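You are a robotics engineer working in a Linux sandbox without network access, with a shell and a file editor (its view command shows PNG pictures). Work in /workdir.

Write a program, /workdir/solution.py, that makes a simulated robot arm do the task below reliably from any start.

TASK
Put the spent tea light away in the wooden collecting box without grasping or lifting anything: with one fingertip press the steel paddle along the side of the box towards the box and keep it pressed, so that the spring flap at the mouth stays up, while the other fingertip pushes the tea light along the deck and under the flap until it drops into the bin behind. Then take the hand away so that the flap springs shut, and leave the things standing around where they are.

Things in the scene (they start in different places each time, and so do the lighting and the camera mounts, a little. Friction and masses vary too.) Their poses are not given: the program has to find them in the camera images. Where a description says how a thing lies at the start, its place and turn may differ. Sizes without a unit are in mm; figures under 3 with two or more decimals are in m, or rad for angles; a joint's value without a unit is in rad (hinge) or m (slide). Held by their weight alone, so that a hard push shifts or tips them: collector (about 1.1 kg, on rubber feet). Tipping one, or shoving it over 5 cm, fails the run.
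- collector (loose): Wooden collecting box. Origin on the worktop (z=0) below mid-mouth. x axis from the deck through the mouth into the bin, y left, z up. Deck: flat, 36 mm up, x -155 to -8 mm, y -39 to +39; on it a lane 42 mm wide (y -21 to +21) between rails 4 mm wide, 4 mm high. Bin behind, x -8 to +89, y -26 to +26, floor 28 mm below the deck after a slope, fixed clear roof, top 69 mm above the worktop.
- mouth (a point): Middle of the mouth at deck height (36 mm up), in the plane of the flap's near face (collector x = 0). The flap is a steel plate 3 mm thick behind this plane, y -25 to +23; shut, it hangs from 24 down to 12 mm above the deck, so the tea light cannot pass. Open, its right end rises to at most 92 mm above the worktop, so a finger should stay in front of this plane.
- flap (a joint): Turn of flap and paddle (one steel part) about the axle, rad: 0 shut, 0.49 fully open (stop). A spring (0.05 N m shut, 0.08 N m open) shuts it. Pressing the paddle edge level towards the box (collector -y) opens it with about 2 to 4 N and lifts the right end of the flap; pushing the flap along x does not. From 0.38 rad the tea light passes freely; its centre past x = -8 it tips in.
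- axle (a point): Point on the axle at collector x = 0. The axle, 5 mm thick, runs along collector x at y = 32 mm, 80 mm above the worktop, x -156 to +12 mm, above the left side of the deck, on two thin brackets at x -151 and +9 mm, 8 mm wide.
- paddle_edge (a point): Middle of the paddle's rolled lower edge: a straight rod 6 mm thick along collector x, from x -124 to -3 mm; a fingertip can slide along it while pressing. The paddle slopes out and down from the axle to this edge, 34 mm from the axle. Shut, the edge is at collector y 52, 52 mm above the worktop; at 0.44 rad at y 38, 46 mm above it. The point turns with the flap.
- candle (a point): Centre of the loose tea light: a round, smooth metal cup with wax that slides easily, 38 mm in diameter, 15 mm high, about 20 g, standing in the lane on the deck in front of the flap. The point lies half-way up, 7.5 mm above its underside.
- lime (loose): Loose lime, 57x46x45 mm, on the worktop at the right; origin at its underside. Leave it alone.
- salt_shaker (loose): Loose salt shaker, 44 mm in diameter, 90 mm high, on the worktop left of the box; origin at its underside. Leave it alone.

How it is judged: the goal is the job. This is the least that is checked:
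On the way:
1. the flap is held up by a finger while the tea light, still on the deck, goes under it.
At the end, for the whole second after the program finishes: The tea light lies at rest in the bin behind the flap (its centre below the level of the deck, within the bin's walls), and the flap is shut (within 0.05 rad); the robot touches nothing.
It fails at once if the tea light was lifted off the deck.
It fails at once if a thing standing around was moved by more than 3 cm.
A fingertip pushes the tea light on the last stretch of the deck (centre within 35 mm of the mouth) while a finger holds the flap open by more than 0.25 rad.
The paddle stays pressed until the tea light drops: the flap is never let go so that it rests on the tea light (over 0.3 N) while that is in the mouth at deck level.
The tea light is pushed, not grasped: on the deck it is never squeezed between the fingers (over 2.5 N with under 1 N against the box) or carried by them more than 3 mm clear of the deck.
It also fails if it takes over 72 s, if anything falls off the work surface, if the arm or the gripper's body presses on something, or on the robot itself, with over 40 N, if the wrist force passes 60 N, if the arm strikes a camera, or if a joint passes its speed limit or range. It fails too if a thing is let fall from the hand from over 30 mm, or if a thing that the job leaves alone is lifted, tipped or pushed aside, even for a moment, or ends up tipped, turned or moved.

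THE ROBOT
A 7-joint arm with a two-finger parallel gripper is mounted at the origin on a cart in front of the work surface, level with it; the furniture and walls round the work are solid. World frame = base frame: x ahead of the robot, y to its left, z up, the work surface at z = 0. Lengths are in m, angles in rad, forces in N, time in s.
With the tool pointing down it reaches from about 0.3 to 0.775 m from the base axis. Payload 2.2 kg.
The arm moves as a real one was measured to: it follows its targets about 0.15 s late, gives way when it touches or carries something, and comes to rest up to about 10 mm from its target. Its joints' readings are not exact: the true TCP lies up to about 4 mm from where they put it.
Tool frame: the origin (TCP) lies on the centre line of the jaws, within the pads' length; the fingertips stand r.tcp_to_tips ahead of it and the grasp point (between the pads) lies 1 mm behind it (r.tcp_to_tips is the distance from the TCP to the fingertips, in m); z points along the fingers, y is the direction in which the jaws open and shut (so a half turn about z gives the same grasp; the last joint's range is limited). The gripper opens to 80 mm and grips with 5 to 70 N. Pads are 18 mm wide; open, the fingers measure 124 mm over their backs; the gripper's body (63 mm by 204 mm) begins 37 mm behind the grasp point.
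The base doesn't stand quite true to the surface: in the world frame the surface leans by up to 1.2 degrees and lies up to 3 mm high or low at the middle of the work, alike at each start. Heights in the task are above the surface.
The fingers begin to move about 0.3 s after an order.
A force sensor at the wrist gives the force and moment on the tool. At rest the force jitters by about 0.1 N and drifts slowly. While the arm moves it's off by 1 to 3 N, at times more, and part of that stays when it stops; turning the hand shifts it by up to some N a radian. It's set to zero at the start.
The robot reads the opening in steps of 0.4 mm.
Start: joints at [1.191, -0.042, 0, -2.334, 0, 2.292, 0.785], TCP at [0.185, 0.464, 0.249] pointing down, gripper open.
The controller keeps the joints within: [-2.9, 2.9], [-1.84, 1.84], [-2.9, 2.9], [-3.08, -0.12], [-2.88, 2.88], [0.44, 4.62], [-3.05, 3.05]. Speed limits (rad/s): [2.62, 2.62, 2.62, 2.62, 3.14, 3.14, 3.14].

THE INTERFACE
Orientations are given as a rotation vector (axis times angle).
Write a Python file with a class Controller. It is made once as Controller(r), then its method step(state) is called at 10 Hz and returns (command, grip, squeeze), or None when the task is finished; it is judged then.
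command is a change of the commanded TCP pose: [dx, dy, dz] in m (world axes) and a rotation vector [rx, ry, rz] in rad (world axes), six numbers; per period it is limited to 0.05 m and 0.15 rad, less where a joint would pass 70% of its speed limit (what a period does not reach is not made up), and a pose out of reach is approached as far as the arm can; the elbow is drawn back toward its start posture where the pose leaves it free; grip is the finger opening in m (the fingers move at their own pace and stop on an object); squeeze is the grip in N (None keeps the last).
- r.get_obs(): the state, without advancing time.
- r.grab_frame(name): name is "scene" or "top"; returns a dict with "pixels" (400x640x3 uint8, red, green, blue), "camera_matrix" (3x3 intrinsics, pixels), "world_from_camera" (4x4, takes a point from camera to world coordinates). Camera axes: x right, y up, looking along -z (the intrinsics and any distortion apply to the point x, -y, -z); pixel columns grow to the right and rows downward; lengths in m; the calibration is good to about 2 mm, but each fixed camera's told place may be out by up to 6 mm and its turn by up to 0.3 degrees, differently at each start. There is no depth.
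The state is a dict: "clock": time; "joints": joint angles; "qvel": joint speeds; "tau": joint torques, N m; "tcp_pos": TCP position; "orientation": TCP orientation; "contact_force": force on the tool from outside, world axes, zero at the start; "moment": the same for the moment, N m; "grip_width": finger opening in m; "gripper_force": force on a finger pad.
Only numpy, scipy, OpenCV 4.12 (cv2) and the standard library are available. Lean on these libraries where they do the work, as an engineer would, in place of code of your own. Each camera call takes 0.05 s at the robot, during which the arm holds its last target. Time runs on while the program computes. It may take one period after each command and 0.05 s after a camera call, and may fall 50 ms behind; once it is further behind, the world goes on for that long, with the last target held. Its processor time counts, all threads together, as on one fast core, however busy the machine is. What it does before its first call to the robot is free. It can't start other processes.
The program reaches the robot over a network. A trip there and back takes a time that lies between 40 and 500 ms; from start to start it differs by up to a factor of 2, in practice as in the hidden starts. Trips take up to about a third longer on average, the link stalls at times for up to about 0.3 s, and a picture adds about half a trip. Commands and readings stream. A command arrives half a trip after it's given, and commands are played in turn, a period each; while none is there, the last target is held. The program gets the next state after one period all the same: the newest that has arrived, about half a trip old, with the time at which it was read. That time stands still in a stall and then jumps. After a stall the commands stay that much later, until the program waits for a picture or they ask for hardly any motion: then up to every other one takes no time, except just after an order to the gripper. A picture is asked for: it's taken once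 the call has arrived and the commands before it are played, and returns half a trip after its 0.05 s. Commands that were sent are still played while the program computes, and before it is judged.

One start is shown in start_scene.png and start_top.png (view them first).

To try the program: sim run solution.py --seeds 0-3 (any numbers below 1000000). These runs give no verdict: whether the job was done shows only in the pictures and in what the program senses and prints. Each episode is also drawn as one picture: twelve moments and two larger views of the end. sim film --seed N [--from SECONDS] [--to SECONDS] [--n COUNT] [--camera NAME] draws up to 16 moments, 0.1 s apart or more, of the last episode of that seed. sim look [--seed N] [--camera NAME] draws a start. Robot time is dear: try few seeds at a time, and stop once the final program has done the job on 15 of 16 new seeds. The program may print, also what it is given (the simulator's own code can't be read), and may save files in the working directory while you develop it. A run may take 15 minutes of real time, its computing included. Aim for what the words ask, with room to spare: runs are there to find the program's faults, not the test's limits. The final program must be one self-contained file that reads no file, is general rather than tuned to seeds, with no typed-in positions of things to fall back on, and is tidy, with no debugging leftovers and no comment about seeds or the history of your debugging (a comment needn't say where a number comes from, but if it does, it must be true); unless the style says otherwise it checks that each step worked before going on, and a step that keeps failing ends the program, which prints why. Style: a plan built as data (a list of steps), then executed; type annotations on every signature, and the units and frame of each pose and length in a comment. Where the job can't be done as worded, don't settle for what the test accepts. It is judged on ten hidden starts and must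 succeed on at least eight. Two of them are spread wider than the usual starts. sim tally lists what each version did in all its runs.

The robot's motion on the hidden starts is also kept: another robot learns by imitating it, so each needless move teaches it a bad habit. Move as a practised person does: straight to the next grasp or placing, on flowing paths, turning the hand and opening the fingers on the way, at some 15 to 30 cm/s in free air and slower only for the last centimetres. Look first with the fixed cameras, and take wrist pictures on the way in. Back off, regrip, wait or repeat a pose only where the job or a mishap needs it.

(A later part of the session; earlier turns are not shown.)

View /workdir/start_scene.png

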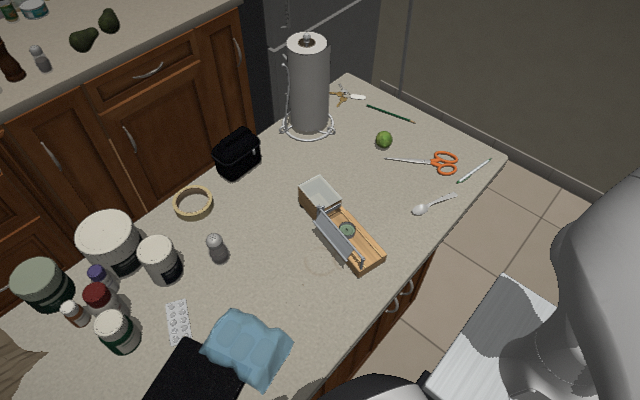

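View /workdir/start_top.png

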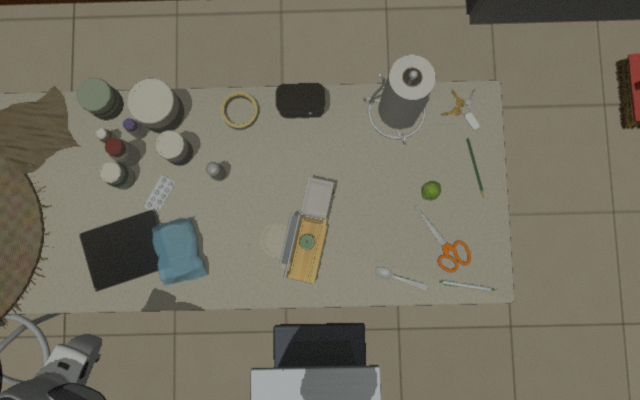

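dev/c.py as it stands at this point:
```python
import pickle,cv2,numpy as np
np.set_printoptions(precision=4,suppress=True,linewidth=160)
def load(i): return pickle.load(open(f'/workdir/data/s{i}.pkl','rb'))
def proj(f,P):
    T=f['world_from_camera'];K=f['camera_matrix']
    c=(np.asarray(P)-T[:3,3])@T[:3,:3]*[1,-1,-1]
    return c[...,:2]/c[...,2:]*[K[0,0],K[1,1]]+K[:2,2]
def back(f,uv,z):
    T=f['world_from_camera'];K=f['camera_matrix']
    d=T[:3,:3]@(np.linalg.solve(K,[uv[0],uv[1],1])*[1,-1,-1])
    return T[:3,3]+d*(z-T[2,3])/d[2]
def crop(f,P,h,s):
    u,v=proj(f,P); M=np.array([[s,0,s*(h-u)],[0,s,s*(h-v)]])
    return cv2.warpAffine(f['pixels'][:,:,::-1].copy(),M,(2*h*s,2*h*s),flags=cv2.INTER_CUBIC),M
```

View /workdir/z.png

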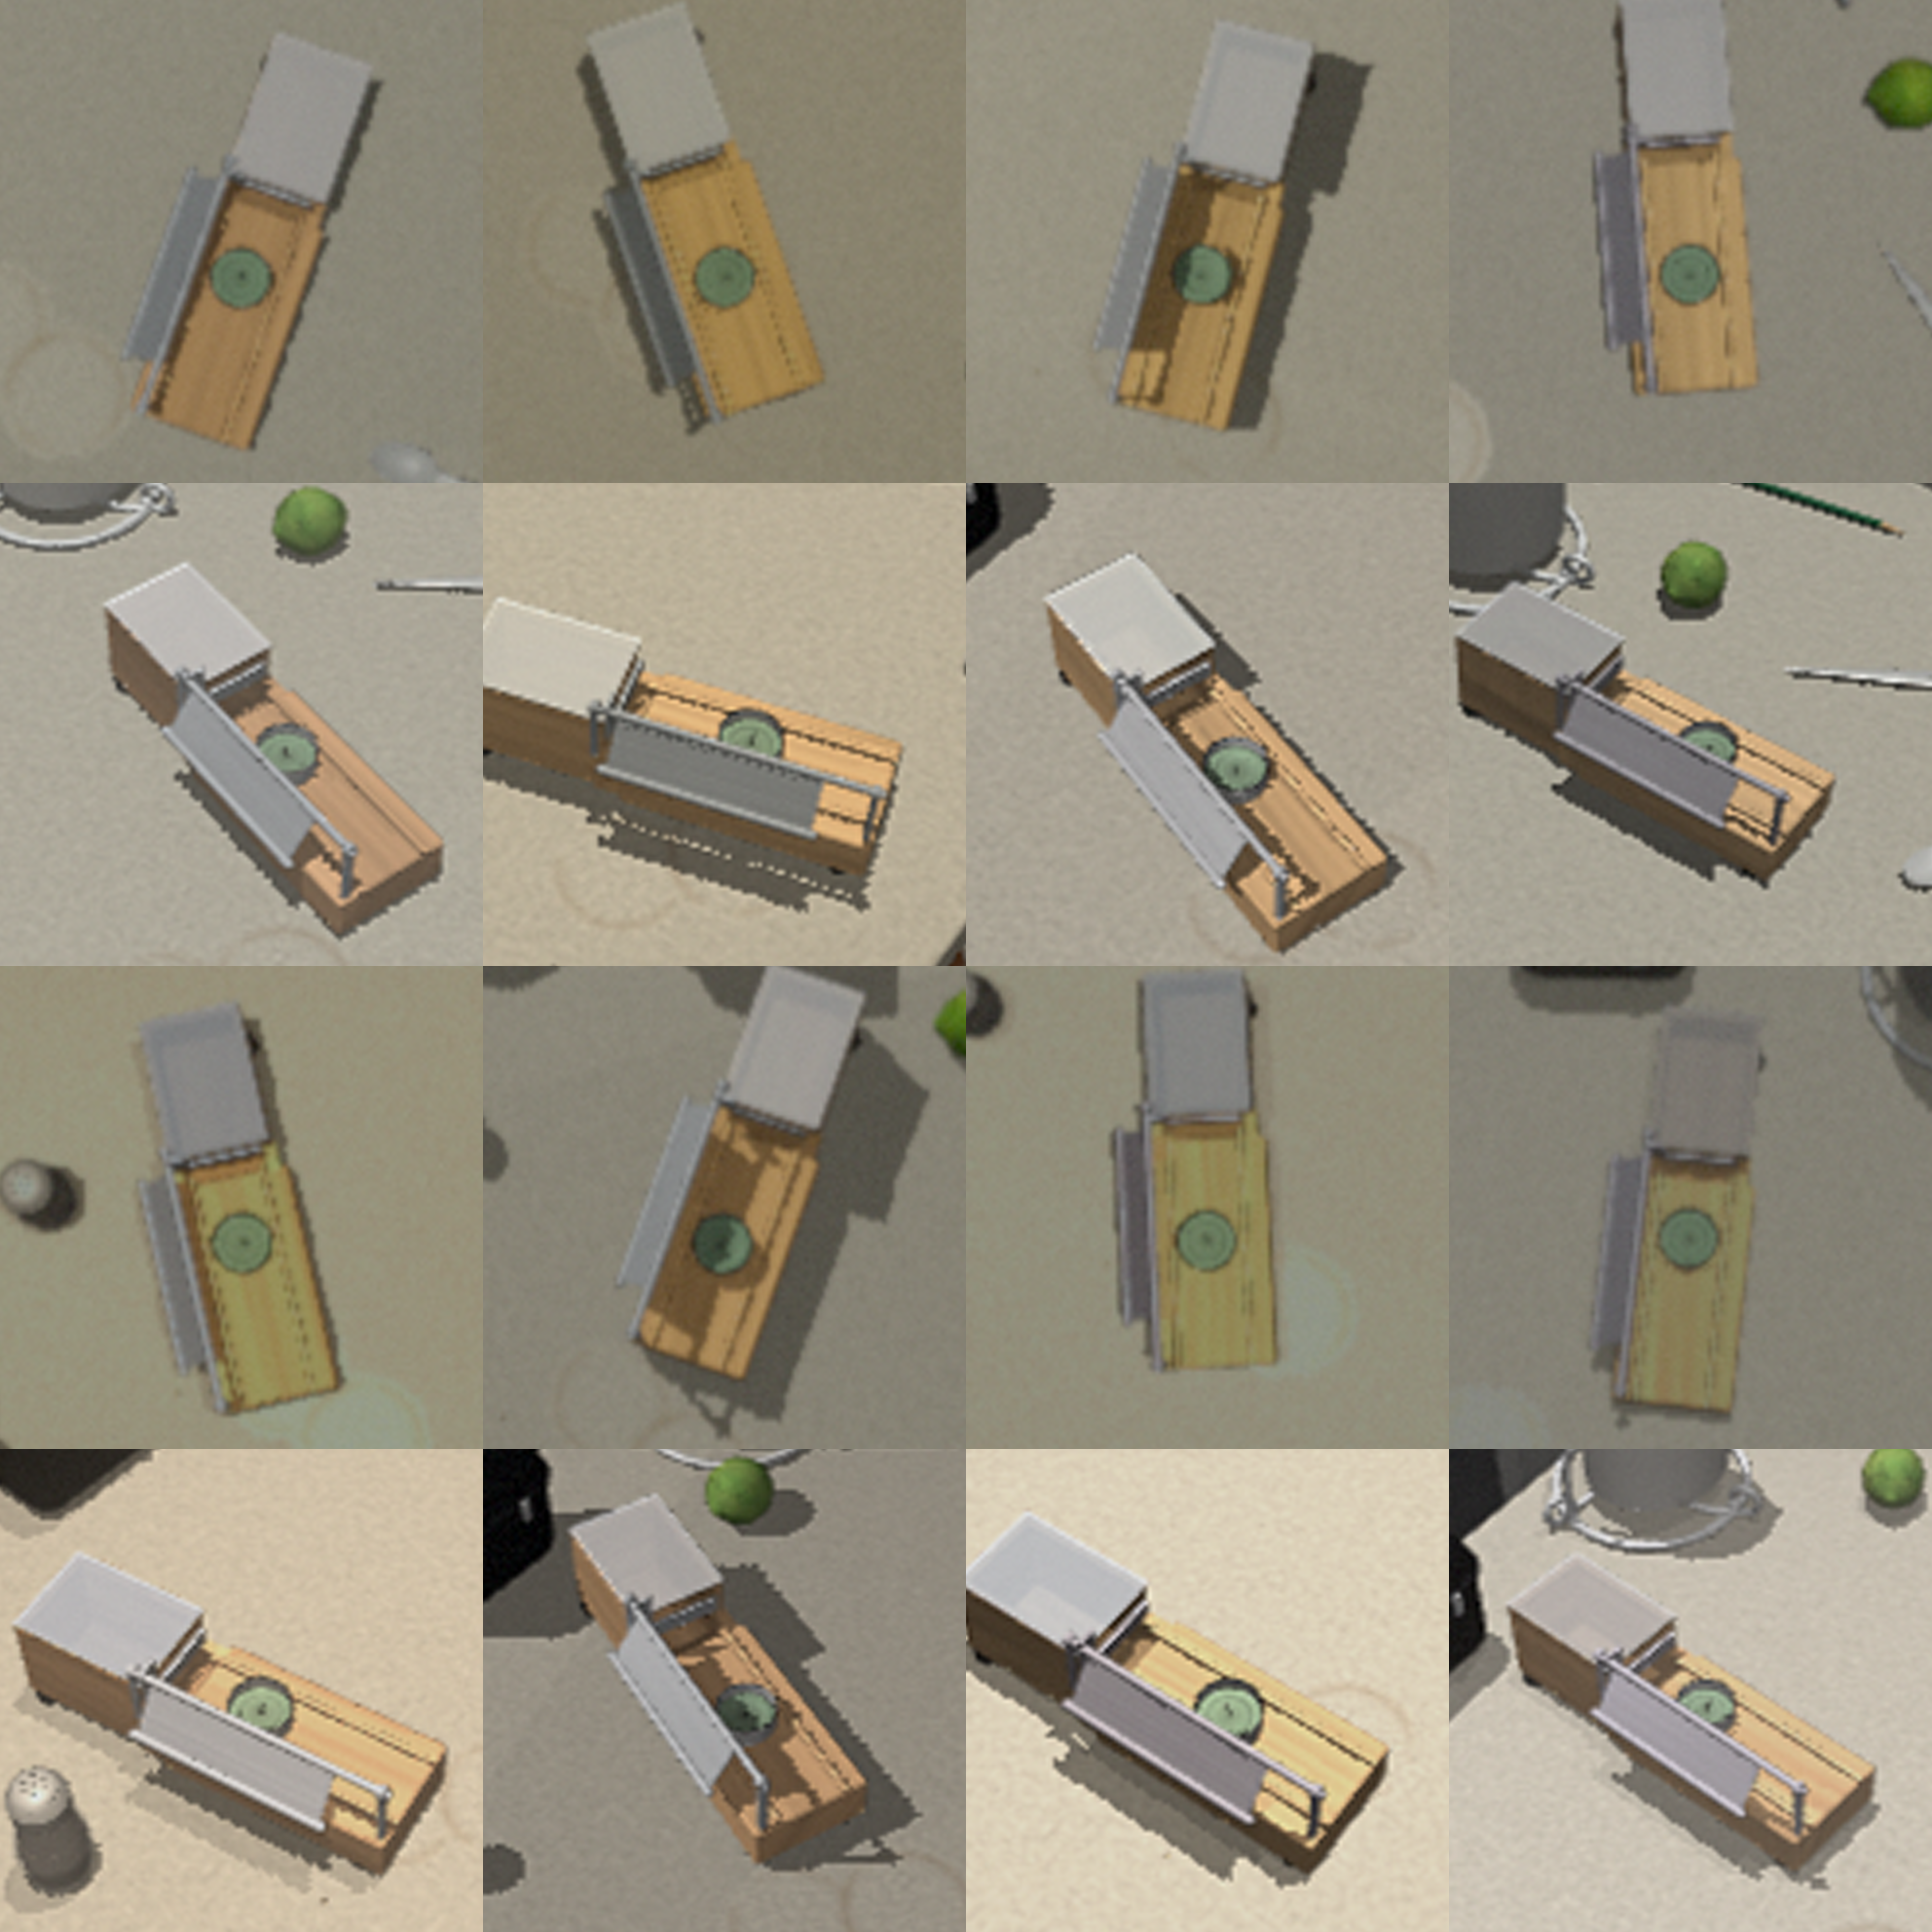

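```bash
cd /workdir; cat > dev/v.py <<'E'
from c import *
from scipy import optimize, ndimage
import time
def toW(p,P):
    c,s=np.cos(p[2]),np.sin(p[2]); P=np.asarray(P,float)
    return P@np.array([[c,s,0],[-s,c,0],[0,0,1]])+[p[0],p[1],p[3] if len(p)>3 else 0]
def sample(img,uv):
    return cv2.remap(img,uv[...,0].astype(np.float32),uv[...,1].astype(np.float32),cv2.INTER_LINEAR,borderMode=cv2.BORDER_REPLICATE)
def chroma(f):
    L=np.log(f['pixels'].astype(np.float32)+8)
    return np.dstack([L[...,0]-L[...,2],L[...,1]-L[...,0],L.mean(2)])
def coarse(f):
    s=0.004
    X,Y=np.meshgrid(np.arange(0.2,0.9,s),np.arange(-0.45,0.45,s),indexing='ij')
    ch=cv2.GaussianBlur(chroma(f),(0,0),0.8)
    m=sample(ch[...,0],proj(f,np.dstack([X,Y,X*0+0.04])))
    g=np.arange(-40,41)*s; U,V=np.meshgrid(g,g,indexing='ij')
    best=(-9,)
    for a in np.radians(np.arange(-180,180,5)):
        x=U*np.cos(a)+V*np.sin(a)-0.03; y=-U*np.sin(a)+V*np.cos(a)
        deck=(x>-.155)&(x<0)&(y>-.039)&(y<.03)
        steel=((x>-.124)&(x<-.003)&(y>.03)&(y<.055))|((x>0.003)&(x<.09)&(abs(y)<.03))
        ring=(x>-.175)&(x<.11)&(y>-.06)&(y<.075)
        t=deck*1.0-steel*0.6
        t=np.where(ring,t-t[ring].mean(),0).astype(np.float32)
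        r=cv2.filter2D(m,-1,t/ring.sum())
        i=np.unravel_index(r.argmax(),r.shape)
        if r[i]>best[0]: best=(r[i],X[i]+.03*np.cos(a),Y[i]+.03*np.sin(a),a)
    return best
R0,R1,RW=4,92,29
def edges(name):
    E={'rear':((-155,-39,36),(-155,22,36)),'right':((-155,-39,36),(-12,-39,36)),
       'roofL':((R0+14,RW,69),(R1,RW,69)),'roofR':((R0,-RW,69),(R1,-RW,69)),'roofF':((R1,-RW,69),(R1,RW,69)),
       'roofN':((R0,-RW,69),(R0,20,69)),
       'padE':((-124,35,76),(-124,50,55))}
    if name=='top': E['rod']=((-124,55,52),(-3,55,52)); E['axle']=((-150,29.5,80),(-3,29.5,80))
    else: E['rod']=((-124,54.4,50.2),(-3,54.4,50.2)); E['axle']=((-150,30,81.5),(-3,30,81.5)); E['binF']=((R1,RW,10),(R1,RW,66))
    return E
def measure(f,ch,p,E,rng):
    out=[]
    t=np.arange(-rng,rng+.01,.25)
    for k,(a,b) in E.items():
        a=np.array(a)/1e3;b=np.array(b)/1e3
        n=max(1,round(np.linalg.norm(b-a)/.03))
        for j in range(n):
            P=a+(b-a)*((j+np.linspace(.1,.9,12))/n)[:,None]
            uv=proj(f,toW(p,P)); d=uv[-1]-uv[0]; nr=np.array([-d[1],d[0]])/np.linalg.norm(d)
            pr=sample(ch,uv[:,None]+t[None,:,None]*nr).mean(0)
            g=np.linalg.norm(ndimage.gaussian_filter1d(pr,2,axis=0,order=1,mode='nearest')*[1,1,.4],axis=1)
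            i=np.argmax(g*np.exp(-.5*(t/rng)**2)); 
            w=g[max(i-2,0):i+3]**2
            out.append((k,P.mean(0),uv.mean(0)+nr*(t[max(i-2,0):i+3]@w/w.sum()),nr))
    return out
def fit(f,name,p):
    ch=chroma(f);E=edges(name)
    for rng in (6,4,2.5,2.5):
        m=measure(f,ch,p,E,rng)
        P,U,N=[np.array([x[i] for x in m]) for i in (1,2,3)]
        res=lambda q:((proj(f,toW(q,P))-U)*N).sum(1)
        p=optimize.least_squares(res,p,loss='cauchy',f_scale=rng/5,x_scale=[1,1,10]).x
    return p,m,res(p)
if __name__=='__main__':
    A=[];B=[];RR={}
    for i in range(12):
        d=load(i);t0=time.time();c=coarse(d['top']);t1=time.time()
        pt,mt,rt=fit(d['top'],'top',np.array(c[1:]));ps,ms,rs=fit(d['scene'],'scene',pt)
        print(i,np.array(c),pt,(ps-pt)*1e3,np.median(abs(rt)).round(2),np.median(abs(rs)).round(2),round(t1-t0,2),round(time.time()-t1,2))
        for n,p,L,m,r in(('top',pt,A,mt,rt),('scene',ps,B,ms,rs)):
            for x,e in zip(m,r):RR.setdefault((n,x[0]),[]).append(e)
            im,M=crop(d[n],toW(p,[-.03,0,.04]),62,4)
            for a,b in edges(n).values():
                u=proj(d[n],toW(p,np.array([a,b])/1e3))@M[:,:2].T+M[:,2]
                cv2.line(im,*[tuple((x*16).astype(int)) for x in u],(0,0,255),1,cv2.LINE_AA,4)
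            L.append(im)
    for k,v in RR.items():print(k,np.median(v).round(2),np.std(v).round(2))
    A=[A[i] for i in (0,1,2,3,8,11,5,6)];B=[B[i] for i in (0,1,2,3,8,11,5,6)]
    cv2.imwrite('/workdir/z.png',np.vstack([np.hstack(A[:4]),np.hstack(B[:4]),np.hstack(A[4:]),np.hstack(B[4:])]))
E
cd dev; python3 v.py
```

View /workdir/z.png

```text
0 [ 0.1109  0.3882 -0.253   1.8326] [ 0.3888 -0.2474  1.8243] [  -6.8549    9.8272 -124.0806] 0.9 0.9 0.14 0.06
1 [ 0.1199  0.3802 -0.241   1.8326] [ 0.3804 -0.2354  1.8021] [  8.4292  -3.8025 -68.2401] 0.41 0.73 0.14 0.05
2 [ 0.1203  0.3882 -0.245   1.8326] [ 0.3902 -0.2386  1.8823] [-5.3599 -2.9767 -2.9583] 0.6 0.61 0.14 0.05
3 [ 0.1108  0.3842 -0.253   1.8326] [ 0.3813 -0.2492  1.8217] [  7.8792 -10.0426 -71.0185] 0.93 0.52 0.14 0.06
4 [ 0.1029  0.3762 -0.237   1.8326] [ 0.373  -0.2338  1.8268] [-2.6938 -7.5951  9.8339] 0.82 0.85 0.14 0.06
5 [ 0.1098  0.3737 -0.2458  1.9199] [ 0.3741 -0.2462  1.8514] [ 3.4487 -5.6552 37.4962] 0.77 0.49 0.14 0.05
6 [ 0.0642  0.4047  0.3788 -1.1345] [ 0.4043  0.3826 -1.1474] [ 2.0951  3.2415 11.4252] 0.7 0.51 0.14 0.05
7 [ 0.1086  0.3882 -0.249   1.8326] [ 0.3889 -0.2495  1.8055] [ -4.4453   6.9939 -31.5375] 0.73 0.8 0.14 0.05
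8 [ 0.1151  0.3088 -0.3053  2.7053] [ 0.3062 -0.299   2.6606] [-2.6057 -1.2334 26.8414] 0.52 0.39 0.14 0.05
9 [ 0.1126  0.3817 -0.2458  1.9199] [ 0.3821 -0.2467  1.8604] [-1.5561  4.8326 -9.1228] 0.48 0.78 0.14 0.06
10 [ 0.1005  0.529   0.0142 -0.2618] [ 0.5262  0.0148 -0.2528] [-1.7096  2.3337  8.2875] 0.23 0.52 0.14 0.05
11 [ 0.1192  0.3762 -0.249   1.8326] [ 0.375  -0.2493  1.795 ] [  3.7334  -1.815  -19.8783] 0.66 0.69 0.14 0.06
('top', 'rear') -0.27 1.12
('top', 'right') 0.03 0.95
('top', 'roofL') 0.03 1.0
('top', 'roofR') 0.03 0.88
('top', 'roofF') 0.32 0.85
('top', 'roofN') -0.02 0.88
('top', 'padE') -0.04 0.72
('top', 'rod') 0.01 1.04
('top', 'axle') -0.17 1.32
('scene', 'rear') -0.04 0.97
('scene', 'right') 0.2 1.2
('scene', 'roofL') -0.11 0.71
('scene', 'roofR') -0.1 0.8
('scene', 'roofF') -0.42 0.84
('scene', 'roofN') 0.19 0.87
('scene', 'padE') 0.1 0.93
('scene', 'rod') -0.03 1.12
('scene', 'axle') -0.12 1.11
('scene', 'binF') -0.03 1.12
```

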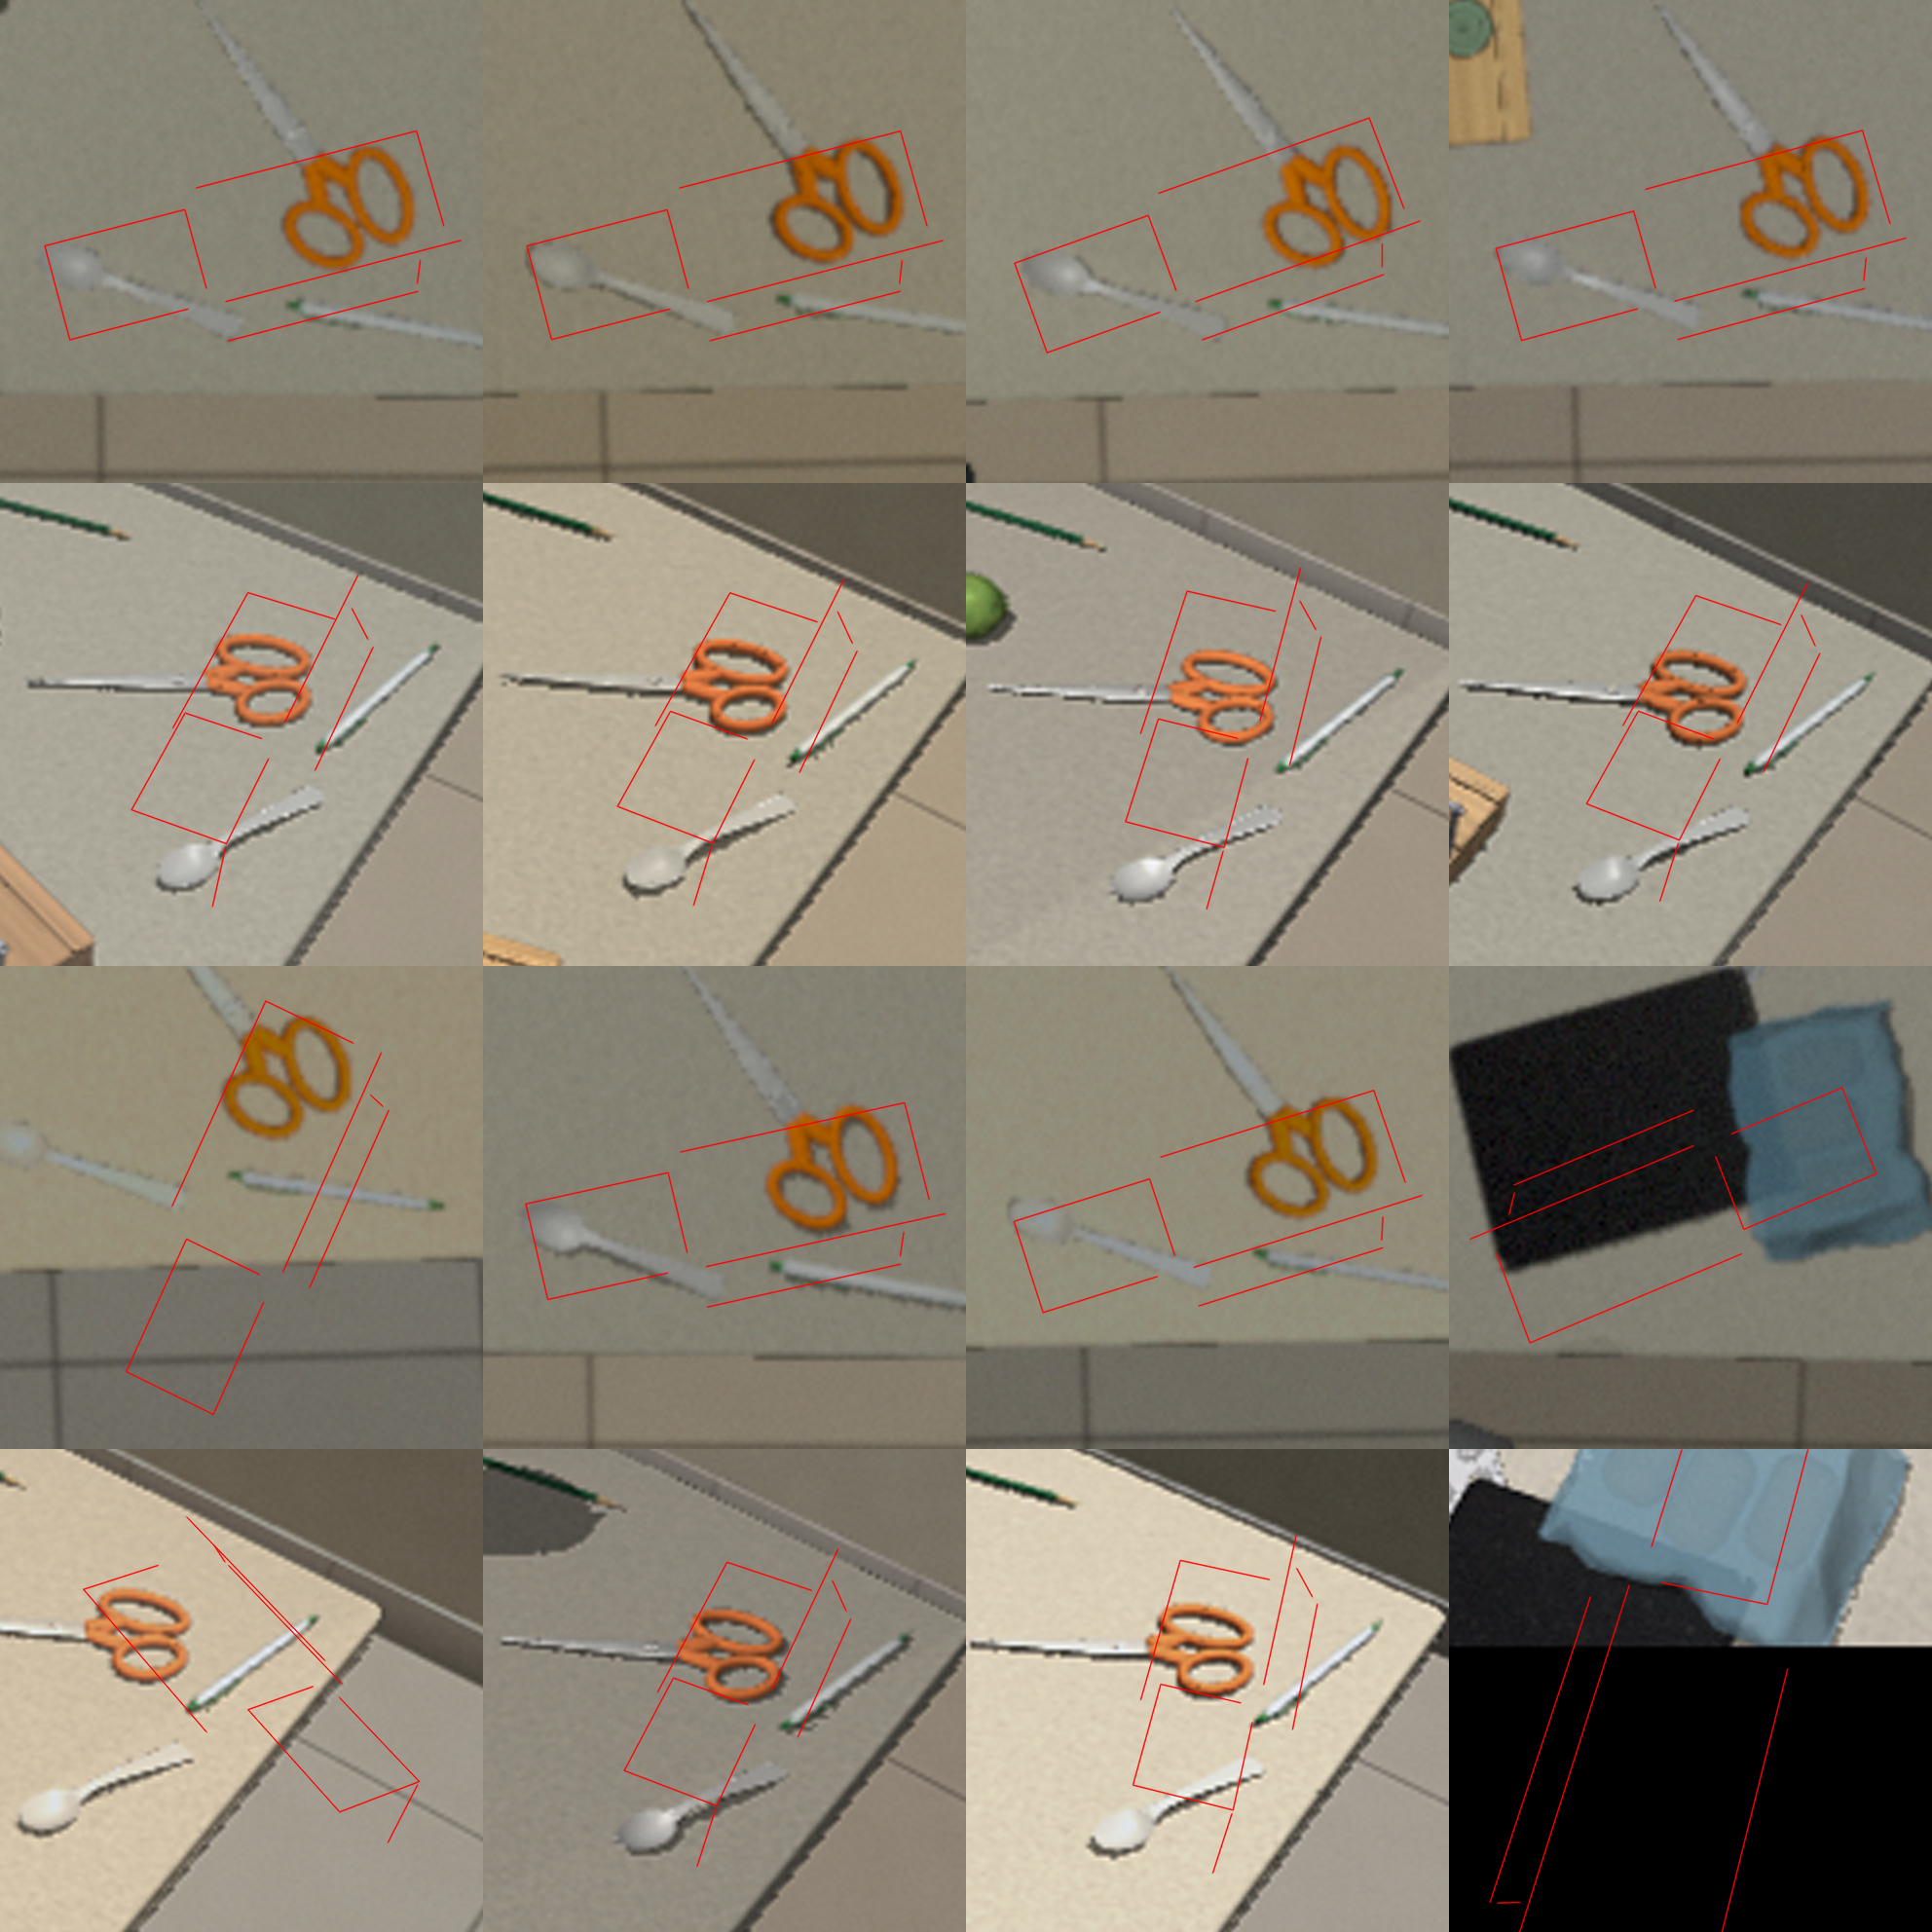

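```bash
cd /workdir/dev; python3 - <<'E'
s=open('v.py').read()
s=s.replace("    g=np.arange(-40","    m=np.clip((m-np.median(m))/0.3,-0.4,1)\n    g=np.arange(-40")
open('v.py','w').write(s)
E
python3 v.py
```

View /workdir/z.png

```text
0 [ 0.2518  0.5482 -0.0923 -0.3491] [ 0.5481 -0.0904 -0.3505] [-10.373    2.9149  22.4448] 0.25 0.51 0.14 0.05
1 [0.2604 0.5082 0.0323 0.3491] [0.5105 0.0288 0.3056] [  6.1719  -3.0972 -11.0619] 0.22 0.51 0.13 0.05
2 [ 0.258   0.581   0.0342 -0.2618] [ 0.578   0.0294 -0.296 ] [-9.577  10.05   21.6264] 0.26 0.51 0.13 0.05
3 [ 0.2425  0.61   -0.138   0.    ] [ 0.6074 -0.1334  0.05  ] [  1.5637   5.3068 -12.5837] 0.22 0.28 0.13 0.05
4 [ 0.2486  0.529   0.0142 -0.2618] [ 0.5289  0.0085 -0.3063] [ 3.2479  1.7577 28.1005] 0.18 0.49 0.13 0.05
5 [0.2603 0.5419 0.0966 0.0873] [0.5422 0.0909 0.0292] [ 3.4933  0.6195 -6.4394] 0.22 0.37 0.13 0.05
6 [ 0.2086  0.6499 -0.0446 -0.0873] [ 0.6473 -0.0475 -0.0942] [ 7.2845  2.4124 -1.6295] 0.24 0.23 0.13 0.05
7 [ 0.2545  0.5255 -0.0112 -0.1745] [ 0.5262 -0.0149 -0.1987] [ -9.0377   3.5359 -12.3513] 0.26 0.39 0.13 0.05
8 [0.2624 0.5975 0.1192 0.1745] [0.5991 0.1191 0.1932] [ 5.7111  0.8601 -7.7127] 0.28 0.28 0.13 0.06
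9 [ 0.243   0.6335  0.0048 -0.1745] [ 0.6333  0.0042 -0.1651] [-10.6669   4.4675  18.2317] 0.21 0.46 0.13 0.05
10 [ 0.2407  0.525   0.0182 -0.2618] [ 0.5261  0.0148 -0.2535] [-1.6247  2.3779  8.0394] 0.23 0.51 0.13 0.05
11 [ 0.2483  0.6322 -0.0083 -0.3491] [ 0.6296 -0.0103 -0.336 ] [ 4.0588  3.0916 20.8836] 0.24 0.39 0.13 0.05
('top', 'rear') 0.05 0.25
('top', 'right') 0.01 0.18
('top', 'roofL') 1.57 0.68
('top', 'roofR') -0.54 0.24
('top', 'roofF') -0.77 0.43
('top', 'roofN') 0.13 0.72
('top', 'padE') 0.1 0.19
('top', 'rod') 0.24 0.21
('top', 'axle') -0.01 0.17
('scene', 'rear') 0.2 0.16
('scene', 'right') 0.55 0.26
('scene', 'roofL') 1.26 0.65
('scene', 'roofR') -0.77 0.65
('scene', 'roofF') -1.23 0.43
('scene', 'roofN') 0.23 0.28
('scene', 'padE') -0.09 0.3
('scene', 'rod') -0.28 0.25
('scene', 'axle') -0.08 0.46
('scene', 'binF') 0.82 0.71
```

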